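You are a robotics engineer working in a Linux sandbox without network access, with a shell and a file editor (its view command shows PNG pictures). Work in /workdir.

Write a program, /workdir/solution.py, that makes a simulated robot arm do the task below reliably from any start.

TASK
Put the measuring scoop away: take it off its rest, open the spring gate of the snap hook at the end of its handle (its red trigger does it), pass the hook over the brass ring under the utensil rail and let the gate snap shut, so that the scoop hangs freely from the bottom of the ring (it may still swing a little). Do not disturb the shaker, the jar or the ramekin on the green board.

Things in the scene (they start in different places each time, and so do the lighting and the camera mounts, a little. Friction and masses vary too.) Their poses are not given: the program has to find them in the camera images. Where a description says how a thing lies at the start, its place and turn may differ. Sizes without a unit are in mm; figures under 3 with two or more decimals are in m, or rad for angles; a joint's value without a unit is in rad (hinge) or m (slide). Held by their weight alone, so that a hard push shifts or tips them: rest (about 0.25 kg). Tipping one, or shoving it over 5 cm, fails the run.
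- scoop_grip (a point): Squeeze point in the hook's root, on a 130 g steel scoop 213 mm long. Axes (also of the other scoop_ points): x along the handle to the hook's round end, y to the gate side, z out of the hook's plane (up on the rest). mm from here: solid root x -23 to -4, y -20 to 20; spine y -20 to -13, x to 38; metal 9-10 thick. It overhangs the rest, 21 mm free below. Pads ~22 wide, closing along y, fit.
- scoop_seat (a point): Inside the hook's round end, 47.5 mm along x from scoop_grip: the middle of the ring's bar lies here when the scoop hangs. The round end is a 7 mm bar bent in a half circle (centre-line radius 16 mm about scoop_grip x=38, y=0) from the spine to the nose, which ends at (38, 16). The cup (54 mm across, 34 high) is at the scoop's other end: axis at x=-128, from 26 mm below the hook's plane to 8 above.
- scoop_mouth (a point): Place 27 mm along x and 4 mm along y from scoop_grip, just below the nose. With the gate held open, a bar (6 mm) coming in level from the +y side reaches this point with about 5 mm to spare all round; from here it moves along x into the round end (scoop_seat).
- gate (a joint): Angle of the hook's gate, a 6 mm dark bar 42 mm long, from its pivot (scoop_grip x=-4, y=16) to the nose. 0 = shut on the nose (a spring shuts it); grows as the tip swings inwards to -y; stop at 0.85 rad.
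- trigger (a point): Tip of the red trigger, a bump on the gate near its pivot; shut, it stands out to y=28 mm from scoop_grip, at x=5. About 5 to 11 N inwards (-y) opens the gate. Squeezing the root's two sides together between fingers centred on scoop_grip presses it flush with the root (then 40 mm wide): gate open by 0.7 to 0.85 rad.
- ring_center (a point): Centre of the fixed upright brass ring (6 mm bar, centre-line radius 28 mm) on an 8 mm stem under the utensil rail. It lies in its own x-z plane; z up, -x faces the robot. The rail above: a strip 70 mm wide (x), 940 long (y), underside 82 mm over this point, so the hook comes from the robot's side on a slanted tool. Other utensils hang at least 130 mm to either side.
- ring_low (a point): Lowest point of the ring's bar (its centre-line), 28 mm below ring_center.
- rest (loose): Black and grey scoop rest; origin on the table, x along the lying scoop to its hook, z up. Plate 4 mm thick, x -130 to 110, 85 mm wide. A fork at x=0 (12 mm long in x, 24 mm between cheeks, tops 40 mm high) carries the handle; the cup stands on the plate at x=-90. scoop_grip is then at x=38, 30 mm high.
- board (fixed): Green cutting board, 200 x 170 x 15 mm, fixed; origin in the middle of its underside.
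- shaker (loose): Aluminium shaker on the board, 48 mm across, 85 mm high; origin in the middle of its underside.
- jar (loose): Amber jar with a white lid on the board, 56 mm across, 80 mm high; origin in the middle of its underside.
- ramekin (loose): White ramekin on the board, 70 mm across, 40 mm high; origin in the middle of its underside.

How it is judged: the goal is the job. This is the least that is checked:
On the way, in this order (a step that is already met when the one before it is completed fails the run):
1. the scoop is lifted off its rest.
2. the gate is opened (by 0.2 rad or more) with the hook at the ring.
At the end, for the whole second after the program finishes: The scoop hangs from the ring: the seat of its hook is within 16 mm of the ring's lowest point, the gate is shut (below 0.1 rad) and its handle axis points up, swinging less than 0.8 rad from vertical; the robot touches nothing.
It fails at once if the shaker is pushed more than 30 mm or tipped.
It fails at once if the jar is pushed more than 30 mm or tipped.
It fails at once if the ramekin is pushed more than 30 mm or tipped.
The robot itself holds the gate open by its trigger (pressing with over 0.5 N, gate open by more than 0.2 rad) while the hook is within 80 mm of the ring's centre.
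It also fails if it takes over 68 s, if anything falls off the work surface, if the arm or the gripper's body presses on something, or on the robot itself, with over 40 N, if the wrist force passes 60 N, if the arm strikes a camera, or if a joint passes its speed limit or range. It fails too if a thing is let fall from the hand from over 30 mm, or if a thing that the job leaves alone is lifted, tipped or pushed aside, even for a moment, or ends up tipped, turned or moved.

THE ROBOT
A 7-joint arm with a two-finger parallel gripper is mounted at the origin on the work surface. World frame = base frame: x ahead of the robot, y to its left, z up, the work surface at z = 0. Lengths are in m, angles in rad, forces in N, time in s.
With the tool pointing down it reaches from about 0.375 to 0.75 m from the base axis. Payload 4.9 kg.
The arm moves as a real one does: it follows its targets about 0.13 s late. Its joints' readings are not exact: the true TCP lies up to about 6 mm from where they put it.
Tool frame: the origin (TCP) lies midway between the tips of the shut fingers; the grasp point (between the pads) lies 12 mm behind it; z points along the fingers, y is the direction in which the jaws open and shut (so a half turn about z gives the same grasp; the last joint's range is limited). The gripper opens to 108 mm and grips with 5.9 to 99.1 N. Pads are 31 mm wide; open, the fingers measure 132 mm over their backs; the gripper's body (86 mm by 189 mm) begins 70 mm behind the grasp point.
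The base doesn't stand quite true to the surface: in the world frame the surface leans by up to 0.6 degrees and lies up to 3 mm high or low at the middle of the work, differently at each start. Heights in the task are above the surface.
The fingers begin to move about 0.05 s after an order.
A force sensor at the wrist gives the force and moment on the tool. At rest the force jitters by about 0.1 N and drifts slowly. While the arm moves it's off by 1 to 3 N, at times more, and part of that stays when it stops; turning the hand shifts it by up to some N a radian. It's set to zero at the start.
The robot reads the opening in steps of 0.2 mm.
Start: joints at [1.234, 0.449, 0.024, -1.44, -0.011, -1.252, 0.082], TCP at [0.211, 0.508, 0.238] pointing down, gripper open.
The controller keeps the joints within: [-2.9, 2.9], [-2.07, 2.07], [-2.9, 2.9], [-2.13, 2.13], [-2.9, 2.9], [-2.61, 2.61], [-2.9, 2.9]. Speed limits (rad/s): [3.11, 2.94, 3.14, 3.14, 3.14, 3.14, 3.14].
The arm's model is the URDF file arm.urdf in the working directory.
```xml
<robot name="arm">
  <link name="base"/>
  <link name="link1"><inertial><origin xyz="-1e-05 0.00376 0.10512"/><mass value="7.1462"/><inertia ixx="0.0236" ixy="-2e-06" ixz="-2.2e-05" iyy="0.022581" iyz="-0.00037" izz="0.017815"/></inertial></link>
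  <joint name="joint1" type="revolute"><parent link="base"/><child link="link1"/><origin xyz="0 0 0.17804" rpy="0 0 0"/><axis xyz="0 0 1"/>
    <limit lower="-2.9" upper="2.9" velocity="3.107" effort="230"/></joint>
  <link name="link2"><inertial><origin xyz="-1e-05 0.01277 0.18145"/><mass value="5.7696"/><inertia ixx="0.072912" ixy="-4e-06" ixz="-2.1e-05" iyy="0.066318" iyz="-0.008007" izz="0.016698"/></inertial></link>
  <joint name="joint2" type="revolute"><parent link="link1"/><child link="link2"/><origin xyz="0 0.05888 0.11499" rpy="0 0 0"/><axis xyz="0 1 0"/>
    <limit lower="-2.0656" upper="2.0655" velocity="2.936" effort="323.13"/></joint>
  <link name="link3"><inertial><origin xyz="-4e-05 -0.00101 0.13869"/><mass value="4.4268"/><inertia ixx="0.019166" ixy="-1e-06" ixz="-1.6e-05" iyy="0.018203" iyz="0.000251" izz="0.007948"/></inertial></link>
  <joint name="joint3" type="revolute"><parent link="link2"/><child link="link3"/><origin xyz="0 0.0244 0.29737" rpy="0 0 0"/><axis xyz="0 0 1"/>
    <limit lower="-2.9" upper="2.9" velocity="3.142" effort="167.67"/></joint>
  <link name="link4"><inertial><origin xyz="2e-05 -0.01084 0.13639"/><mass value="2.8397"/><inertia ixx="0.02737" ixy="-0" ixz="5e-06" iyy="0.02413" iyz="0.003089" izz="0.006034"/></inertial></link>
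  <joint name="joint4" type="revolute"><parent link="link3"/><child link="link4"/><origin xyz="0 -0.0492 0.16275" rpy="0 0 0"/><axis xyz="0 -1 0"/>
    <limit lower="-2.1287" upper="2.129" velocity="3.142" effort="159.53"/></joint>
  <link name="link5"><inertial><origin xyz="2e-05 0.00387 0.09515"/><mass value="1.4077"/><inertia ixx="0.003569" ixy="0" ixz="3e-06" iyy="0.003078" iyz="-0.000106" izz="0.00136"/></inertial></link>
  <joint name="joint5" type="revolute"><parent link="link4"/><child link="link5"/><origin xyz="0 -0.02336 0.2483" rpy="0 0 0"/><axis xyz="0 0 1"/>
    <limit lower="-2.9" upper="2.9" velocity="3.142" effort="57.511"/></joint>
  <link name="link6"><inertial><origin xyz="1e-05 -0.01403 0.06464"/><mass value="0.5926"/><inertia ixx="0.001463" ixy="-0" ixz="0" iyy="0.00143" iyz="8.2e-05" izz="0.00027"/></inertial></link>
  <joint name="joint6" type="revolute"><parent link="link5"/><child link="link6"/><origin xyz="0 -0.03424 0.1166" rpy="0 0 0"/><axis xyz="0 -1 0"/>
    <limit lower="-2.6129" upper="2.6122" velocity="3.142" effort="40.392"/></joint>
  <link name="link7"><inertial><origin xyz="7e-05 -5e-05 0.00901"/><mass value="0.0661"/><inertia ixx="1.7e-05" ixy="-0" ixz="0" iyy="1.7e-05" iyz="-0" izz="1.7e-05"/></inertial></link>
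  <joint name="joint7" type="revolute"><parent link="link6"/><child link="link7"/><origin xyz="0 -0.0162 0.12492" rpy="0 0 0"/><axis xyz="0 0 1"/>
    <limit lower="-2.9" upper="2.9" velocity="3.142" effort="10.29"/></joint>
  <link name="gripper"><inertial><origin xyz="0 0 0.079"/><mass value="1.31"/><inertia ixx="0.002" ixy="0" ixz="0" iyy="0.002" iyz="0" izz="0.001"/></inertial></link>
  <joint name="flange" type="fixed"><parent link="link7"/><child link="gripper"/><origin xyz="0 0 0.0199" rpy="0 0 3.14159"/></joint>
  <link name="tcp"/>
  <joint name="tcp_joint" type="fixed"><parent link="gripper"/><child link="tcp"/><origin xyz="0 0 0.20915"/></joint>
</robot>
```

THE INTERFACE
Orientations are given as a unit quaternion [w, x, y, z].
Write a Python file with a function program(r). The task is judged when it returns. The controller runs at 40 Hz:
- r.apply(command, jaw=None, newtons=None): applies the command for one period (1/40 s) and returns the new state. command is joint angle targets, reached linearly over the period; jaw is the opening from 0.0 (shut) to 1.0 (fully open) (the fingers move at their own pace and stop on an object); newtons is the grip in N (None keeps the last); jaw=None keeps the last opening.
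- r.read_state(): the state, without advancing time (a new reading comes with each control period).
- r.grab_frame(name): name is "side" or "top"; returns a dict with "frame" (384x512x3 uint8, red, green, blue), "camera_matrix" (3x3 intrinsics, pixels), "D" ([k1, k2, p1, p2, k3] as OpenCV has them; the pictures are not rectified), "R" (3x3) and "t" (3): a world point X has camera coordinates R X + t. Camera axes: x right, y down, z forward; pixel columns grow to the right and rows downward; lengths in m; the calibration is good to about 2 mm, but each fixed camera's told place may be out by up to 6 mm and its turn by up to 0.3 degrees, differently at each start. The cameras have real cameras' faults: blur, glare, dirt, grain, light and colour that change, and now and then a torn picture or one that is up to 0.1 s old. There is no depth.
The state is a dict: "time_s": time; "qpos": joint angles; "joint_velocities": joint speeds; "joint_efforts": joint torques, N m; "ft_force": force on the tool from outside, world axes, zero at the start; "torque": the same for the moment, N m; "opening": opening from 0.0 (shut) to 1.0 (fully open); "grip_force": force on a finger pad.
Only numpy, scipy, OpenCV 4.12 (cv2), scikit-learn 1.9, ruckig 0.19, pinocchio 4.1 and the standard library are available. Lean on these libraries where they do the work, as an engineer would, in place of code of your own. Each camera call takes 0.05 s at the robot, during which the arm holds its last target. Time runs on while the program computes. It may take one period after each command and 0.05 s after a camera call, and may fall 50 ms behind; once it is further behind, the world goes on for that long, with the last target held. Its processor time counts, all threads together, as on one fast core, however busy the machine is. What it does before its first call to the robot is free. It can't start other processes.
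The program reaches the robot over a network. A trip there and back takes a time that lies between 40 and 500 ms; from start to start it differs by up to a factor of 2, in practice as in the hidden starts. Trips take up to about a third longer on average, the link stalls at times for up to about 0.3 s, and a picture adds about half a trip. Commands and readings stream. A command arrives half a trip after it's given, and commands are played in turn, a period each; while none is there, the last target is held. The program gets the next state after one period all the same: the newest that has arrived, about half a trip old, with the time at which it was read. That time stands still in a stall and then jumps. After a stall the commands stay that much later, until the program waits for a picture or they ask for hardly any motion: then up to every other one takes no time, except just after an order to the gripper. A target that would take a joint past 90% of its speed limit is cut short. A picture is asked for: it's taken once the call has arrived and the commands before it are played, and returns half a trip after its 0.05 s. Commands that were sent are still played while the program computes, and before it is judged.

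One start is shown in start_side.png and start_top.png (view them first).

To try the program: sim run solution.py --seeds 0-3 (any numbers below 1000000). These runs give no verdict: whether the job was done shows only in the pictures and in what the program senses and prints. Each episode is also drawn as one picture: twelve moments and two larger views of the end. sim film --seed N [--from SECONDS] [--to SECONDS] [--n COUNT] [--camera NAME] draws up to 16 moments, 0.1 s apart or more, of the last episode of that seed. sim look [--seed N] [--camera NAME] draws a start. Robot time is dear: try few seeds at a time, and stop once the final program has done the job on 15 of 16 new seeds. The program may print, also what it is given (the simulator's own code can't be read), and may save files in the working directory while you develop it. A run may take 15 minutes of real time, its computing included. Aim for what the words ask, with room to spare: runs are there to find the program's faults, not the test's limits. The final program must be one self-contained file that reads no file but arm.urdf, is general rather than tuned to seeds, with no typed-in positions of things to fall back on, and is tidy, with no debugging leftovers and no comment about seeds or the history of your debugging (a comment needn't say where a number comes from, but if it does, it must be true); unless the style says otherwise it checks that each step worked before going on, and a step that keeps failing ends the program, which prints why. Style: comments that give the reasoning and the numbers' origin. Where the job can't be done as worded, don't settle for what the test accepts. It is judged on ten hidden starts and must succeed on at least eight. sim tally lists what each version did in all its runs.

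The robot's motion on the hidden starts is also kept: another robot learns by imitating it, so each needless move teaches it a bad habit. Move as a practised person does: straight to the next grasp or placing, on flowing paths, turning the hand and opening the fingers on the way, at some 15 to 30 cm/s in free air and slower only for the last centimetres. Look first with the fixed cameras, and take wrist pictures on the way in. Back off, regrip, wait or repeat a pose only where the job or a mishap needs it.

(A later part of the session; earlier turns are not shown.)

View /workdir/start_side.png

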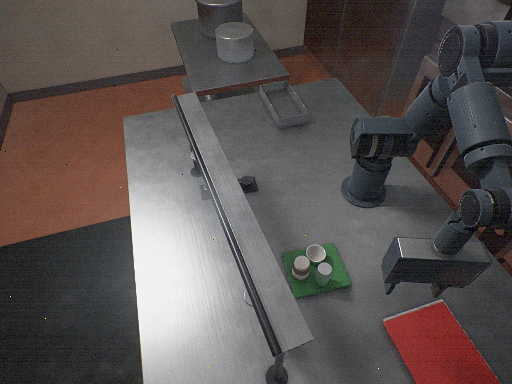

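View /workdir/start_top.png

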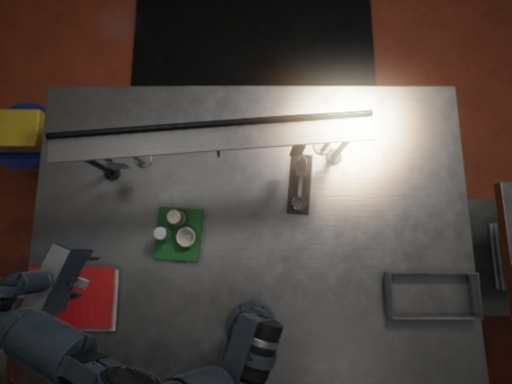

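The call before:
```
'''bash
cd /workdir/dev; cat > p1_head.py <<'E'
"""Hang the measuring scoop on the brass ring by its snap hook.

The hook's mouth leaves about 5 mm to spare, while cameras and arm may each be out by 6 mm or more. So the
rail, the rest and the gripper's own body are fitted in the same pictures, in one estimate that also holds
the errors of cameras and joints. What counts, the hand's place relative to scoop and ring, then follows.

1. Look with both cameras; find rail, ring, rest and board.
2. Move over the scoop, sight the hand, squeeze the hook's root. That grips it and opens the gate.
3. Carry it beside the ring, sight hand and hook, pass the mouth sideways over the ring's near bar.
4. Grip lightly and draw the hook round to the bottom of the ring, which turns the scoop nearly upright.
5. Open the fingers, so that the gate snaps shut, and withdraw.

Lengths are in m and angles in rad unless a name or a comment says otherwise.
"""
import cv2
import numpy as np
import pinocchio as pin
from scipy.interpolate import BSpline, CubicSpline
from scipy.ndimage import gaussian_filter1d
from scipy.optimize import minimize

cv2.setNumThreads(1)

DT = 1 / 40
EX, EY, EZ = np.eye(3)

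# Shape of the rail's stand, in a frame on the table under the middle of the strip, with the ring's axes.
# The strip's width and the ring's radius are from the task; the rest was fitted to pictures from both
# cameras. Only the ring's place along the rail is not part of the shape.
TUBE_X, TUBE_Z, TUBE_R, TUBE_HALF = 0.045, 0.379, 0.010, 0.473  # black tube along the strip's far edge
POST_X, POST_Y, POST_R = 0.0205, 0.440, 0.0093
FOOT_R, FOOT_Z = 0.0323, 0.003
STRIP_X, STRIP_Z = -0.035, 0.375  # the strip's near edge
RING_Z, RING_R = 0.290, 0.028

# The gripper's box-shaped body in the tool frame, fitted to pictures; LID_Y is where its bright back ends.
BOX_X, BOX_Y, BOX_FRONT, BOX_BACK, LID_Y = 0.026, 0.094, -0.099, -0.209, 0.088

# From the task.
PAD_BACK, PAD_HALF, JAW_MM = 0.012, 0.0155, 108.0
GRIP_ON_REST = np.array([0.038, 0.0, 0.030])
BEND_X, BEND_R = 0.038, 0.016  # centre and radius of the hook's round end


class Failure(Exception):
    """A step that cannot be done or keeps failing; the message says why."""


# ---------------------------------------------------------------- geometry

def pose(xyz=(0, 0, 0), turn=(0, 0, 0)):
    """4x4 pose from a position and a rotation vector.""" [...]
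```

```text
0: cpu 0.42 lean 4 b0 slant 34| reach 3.3s cpu0.06 L1.01 c31 w0.7| pick 1.6s c34 w0.4| carry 2.0s cpu0.04 L1.06 c12 w1.4| hang 3.6s c42 w0.2| release 1.0s c41 w0.3| [0.4  1.95 0.42 1.25 0.96]
1: cpu 0.40 lean 0 b0 slant 44| reach 2.3s cpu0.03 L1.00 c51 w0.5| pick 1.6s c46 w0.3| carry 2.0s cpu0.05 L1.07 c12 w1.5| hang 3.5s c58 w0.4| release 1.0s c47 w0.3| [0.38 2.01 0.76 1.25 1.13]
2: cpu 0.41 lean 0 b0 slant 44| reach 3.4s cpu0.04 L1.01 c35 w0.7| pick 1.6s c142 w0.3| carry 2.1s cpu0.04 L1.07 c12 w0.8| hang 3.5s c58 w0.3| release 1.0s c47 w0.3| [0.12 1.95 0.04 1.25 0.46]
3: cpu 0.41 lean 0 b0 slant 36| reach 3.3s cpu0.04 L1.01 c26 w0.6| pick 1.6s c61 w0.3| carry 1.9s cpu0.04 L1.06 c12 w1.2| hang 3.5s c45 w0.2| release 1.0s c42 w0.3| [0.42 1.89 0.27 1.25 0.66]
4: cpu 0.40 lean 4 b0 slant 38| reach 2.0s cpu0.03 L1.00 c45 w0.5| pick 1.6s c43 w0.4| carry 2.3s cpu0.05 L1.08 c12 w1.1| hang 3.7s c47 w0.4| release 1.0s c42 w0.3| [0.16 2.09 0.4  1.25 0.6 ]
5: cpu 0.40 lean 12 b0 slant 38| reach 3.7s cpu0.06 L1.01 c31 w0.6| pick 1.6s c39 w0.4| carry 1.9s cpu0.04 L1.06 c12 w1.1| hang 3.8s c48 w0.4| release 1.0s c43 w0.3| [0.14 2.1  0.51 1.25 0.74]
6: cpu 0.40 lean 12 b0 slant 30| reach 3.6s cpu0.08 L1.01 c30 w0.8| pick 1.6s c34 w0.4| carry 2.1s cpu0.04 L1.06 c12 w0.6| hang 3.7s c36 w0.3| release 1.0s c36 w0.4| [0.13 2.09 0.34 1.25 1.37]
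7: cpu 0.39 lean 0 b0 slant 38| reach 2.4s cpu0.03 L1.01 c146 w0.6| pick 1.6s c144 w0.3| carry 1.8s cpu0.03 L1.05 c12 w0.8| hang 3.5s c48 w0.2| release 1.0s c43 w0.3| [0.38 1.96 0.22 1.25 0.5 ]
8: cpu 0.40 lean 0 b0 slant 38| reach 3.4s cpu0.04 L1.01 c43 w0.7| pick 1.6s c97 w0.3| carry 2.1s cpu0.04 L1.07 c11 w0.8| hang 3.5s c47 w0.2| release 1.0s c42 w0.3| [0.41 2.01 0.25 1.25 0.61]
9: cpu 0.41 lean 0 b0 slant 40| reach 3.8s cpu0.04 L1.02 c41 w0.6| pick 1.6s c48 w0.4| carry 2.4s cpu0.04 L1.07 c12 w0.7| hang 3.5s c51 w0.2| release 1.0s c44 w0.3| [0.45 1.88 0.17 1.29 0.51]
10: cpu 0.41 lean 0 b0 slant 44| reach 2.0s cpu0.03 L1.00 c161 w0.4| pick 1.6s c161 w0.4| carry 2.8s cpu0.05 L1.07 c12 w0.7| hang 3.7s c58 w0.4| release 1.0s c47 w0.3| [0.43 2.08 0.05 1.25 0.54]
11: cpu 0.43 lean 8 b0 slant 32| reach 2.3s cpu0.04 L1.00 c28 w0.5| pick 1.6s c28 w0.4| carry 1.8s cpu0.05 L1.07 c12 w1.4| hang 3.6s c38 w0.2| release 1.0s c38 w0.3| [0.38 1.87 0.49 1.25 1.2 ]
14: cpu 0.62 lean 12 b0 slant 38| reach 2.5s cpu0.06 L1.06 c20 w0.6| pick 1.6s c15 w0.4| carry 2.3s cpu0.05 L1.07 c12 w1.5| hang 3.8s c48 w0.4| release 1.0s c43 w0.3| [0.2  2.09 0.63 1.25 0.98]
18: cpu 0.44 lean 12 b0 slant 28| reach 2.6s cpu0.04 L1.00 c26 w0.5| pick 1.6s c28 w0.4| carry 1.9s cpu0.05 L1.06 c12 w0.9| hang 3.7s c33 w0.3| release 1.0s c33 w0.4| [0.16 2.09 0.18 1.25 0.66]
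21: cpu 0.43 lean 4 b0 slant 34| reach 3.8s cpu0.05 L1.02 c34 w0.7| pick 1.6s c39 w0.4| carry 2.8s cpu0.05 L1.05 c12 w1.0| hang 3.6s c41 w0.2| release 1.0s c40 w0.3| [0.41 1.82 0.4  1.26 1.02]
24: cpu 0.42 lean 0 b0 slant 28| reach 3.8s cpu0.07 L1.01 c30 w0.7| pick 1.6s c71 w0.3| carry 2.5s cpu0.04 L1.06 c12 w0.5| hang 3.5s c32 w0.3| release 1.0s c32 w0.3| [0.06 2.07 0.13 1.25 0.23]
27: cpu 0.58 lean 24 b17 slant 30| reach 2.3s cpu0.05 L1.01 c19 w0.7| pick 1.6s c8 w0.5| carry 2.0s cpu0.05 L1.10 c3 w1.5| hang 4.0s c37 w0.3| release 1.0s c37 w0.4| [0.75 2.11 0.82 1.25 0.69]
34: cpu 0.65 lean 40 b32 slant 36| reach 3.8s cpu0.06 L1.01 c25 w1.1| pick 1.7s c1 w0.6| carry 3.1s cpu0.06 L1.12 c8 w1.5| hang 4.4s c49 w0.2| release 1.0s c47 w0.3| [0.7  2.1  0.92 1.25 1.88]
36: cpu 0.41 lean 0 b0 slant 34| reach 2.1s cpu0.03 L1.00 c148 w0.5| pick 1.6s c147 w0.4| carry 2.6s cpu0.05 L1.08 c12 w0.6| hang 3.5s c41 w0.2| release 1.0s c40 w0.4| [0.37 2.04 0.47 1.25 0.92]
37: cpu 0.41 lean 8 b0 slant 28| reach 3.3s cpu0.06 L1.01 c32 w0.7| pick 1.6s c39 w0.4| carry 2.0s cpu0.04 L1.06 c12 w1.0| hang 3.6s c33 w0.3| release 1.0s c33 w0.4| [0.08 2.1  0.22 1.25 0.95]
41: cpu 0.40 lean 0 b0 slant 38| reach 1.8s cpu0.03 L1.00 c176 w0.5| pick 1.6s c175 w0.3| carry 2.6s cpu0.04 L1.06 c12 w0.6| hang 3.5s c48 w0.2| release 1.0s c43 w0.3| [0.45 2.06 0.29 1.25 0.55]
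47: cpu 0.40 lean 4 b0 slant 24| reach 2.2s cpu0.03 L1.00 c41 w0.5| pick 1.6s c39 w0.4| carry 2.0s cpu0.06 L1.09 c12 w0.6| hang 3.6s c27 w0.2| release 1.0s c27 w0.4| [0.05 2.09 0.42 1.25 0.89]
48: cpu 0.40 lean 8 b5 slant 36| reach 3.8s cpu0.04 L1.01 c27 w0.6| pick 1.6s c25 w0.4| carry 2.4s cpu0.05 L1.06 c12 w0.8| hang 3.6s c45 w0.2| release 1.0s c42 w0.3| [0.42 1.91 0.31 1.25 0.7 ]
50: cpu 0.54 lean 24 b17 slant 36| reach 2.1s cpu0.06 L1.21 c19 w0.9| pick 1.6s c9 w0.6| carry 2.4s cpu0.04 L1.12 c2 w1.5| hang 4.0s c46 w0.3| release 1.0s c43 w0.4| [1.01 2.1  1.09 1.25 1.19]
51: cpu 0.39 lean 0 b0 slant 24| reach 2.3s cpu0.03 L1.00 c96 w0.5| pick 1.6s c92 w0.3| carry 2.2s cpu0.04 L1.08 c12 w0.5| hang 3.5s c27 w0.2| release 1.0s c27 w0.4| [0.06 2.08 0.44 1.25 0.95]
59: cpu 0.41 lean 24 b17 slant 44| reach 2.1s cpu0.03 L1.01 c48 w0.9| pick 1.6s c30 w0.4| carry 2.7s cpu0.05 L1.09 c12 w1.5| hang 4.0s c60 w0.3| release 1.0s c49 w0.3| [0.43 2.   0.9  1.25 1.37]
60: cpu 0.62 lean 40 b32 slant 44| reach 1.9s cpu0.05 L1.01 c35 w1.5| pick 1.7s c11 w0.5| carry 3.2s cpu0.07 L1.16 c11 w1.5| hang 4.3s c61 w0.3| release 1.0s c52 w0.5| [0.78 2.12 1.13 1.25 1.71]
62: cpu 0.41 lean 0 b0 slant 34| reach 2.5s cpu0.03 L1.01 c95 w0.6| pick 1.6s c94 w0.3| carry 1.8s cpu0.04 L1.04 c12 w1.0| hang 3.5s c41 w0.3| release 1.0s c40 w0.3| [0.45 1.86 0.39 1.25 1.22]
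66: cpu 0.62 lean 40 b32 slant 34| reach 3.2s cpu0.05 L1.02 c26 w1.1| pick 1.7s c16 w0.6| carry 3.4s cpu0.04 L1.13 c12 w1.5| hang 4.4s c46 w0.2| release 1.0s c46 w0.4| [0.14 2.09 1.43 1.25 2.52]
67: cpu 0.43 lean 20 b14 slant 24| reach 3.4s cpu0.05 L1.01 c31 w0.7| pick 1.6s c19 w0.4| carry 1.8s cpu0.05 L1.02 c12 w0.7| hang 3.9s c28 w0.2| release 1.0s c28 w0.4| [0.13 2.09 0.24 1.25 0.47]
```

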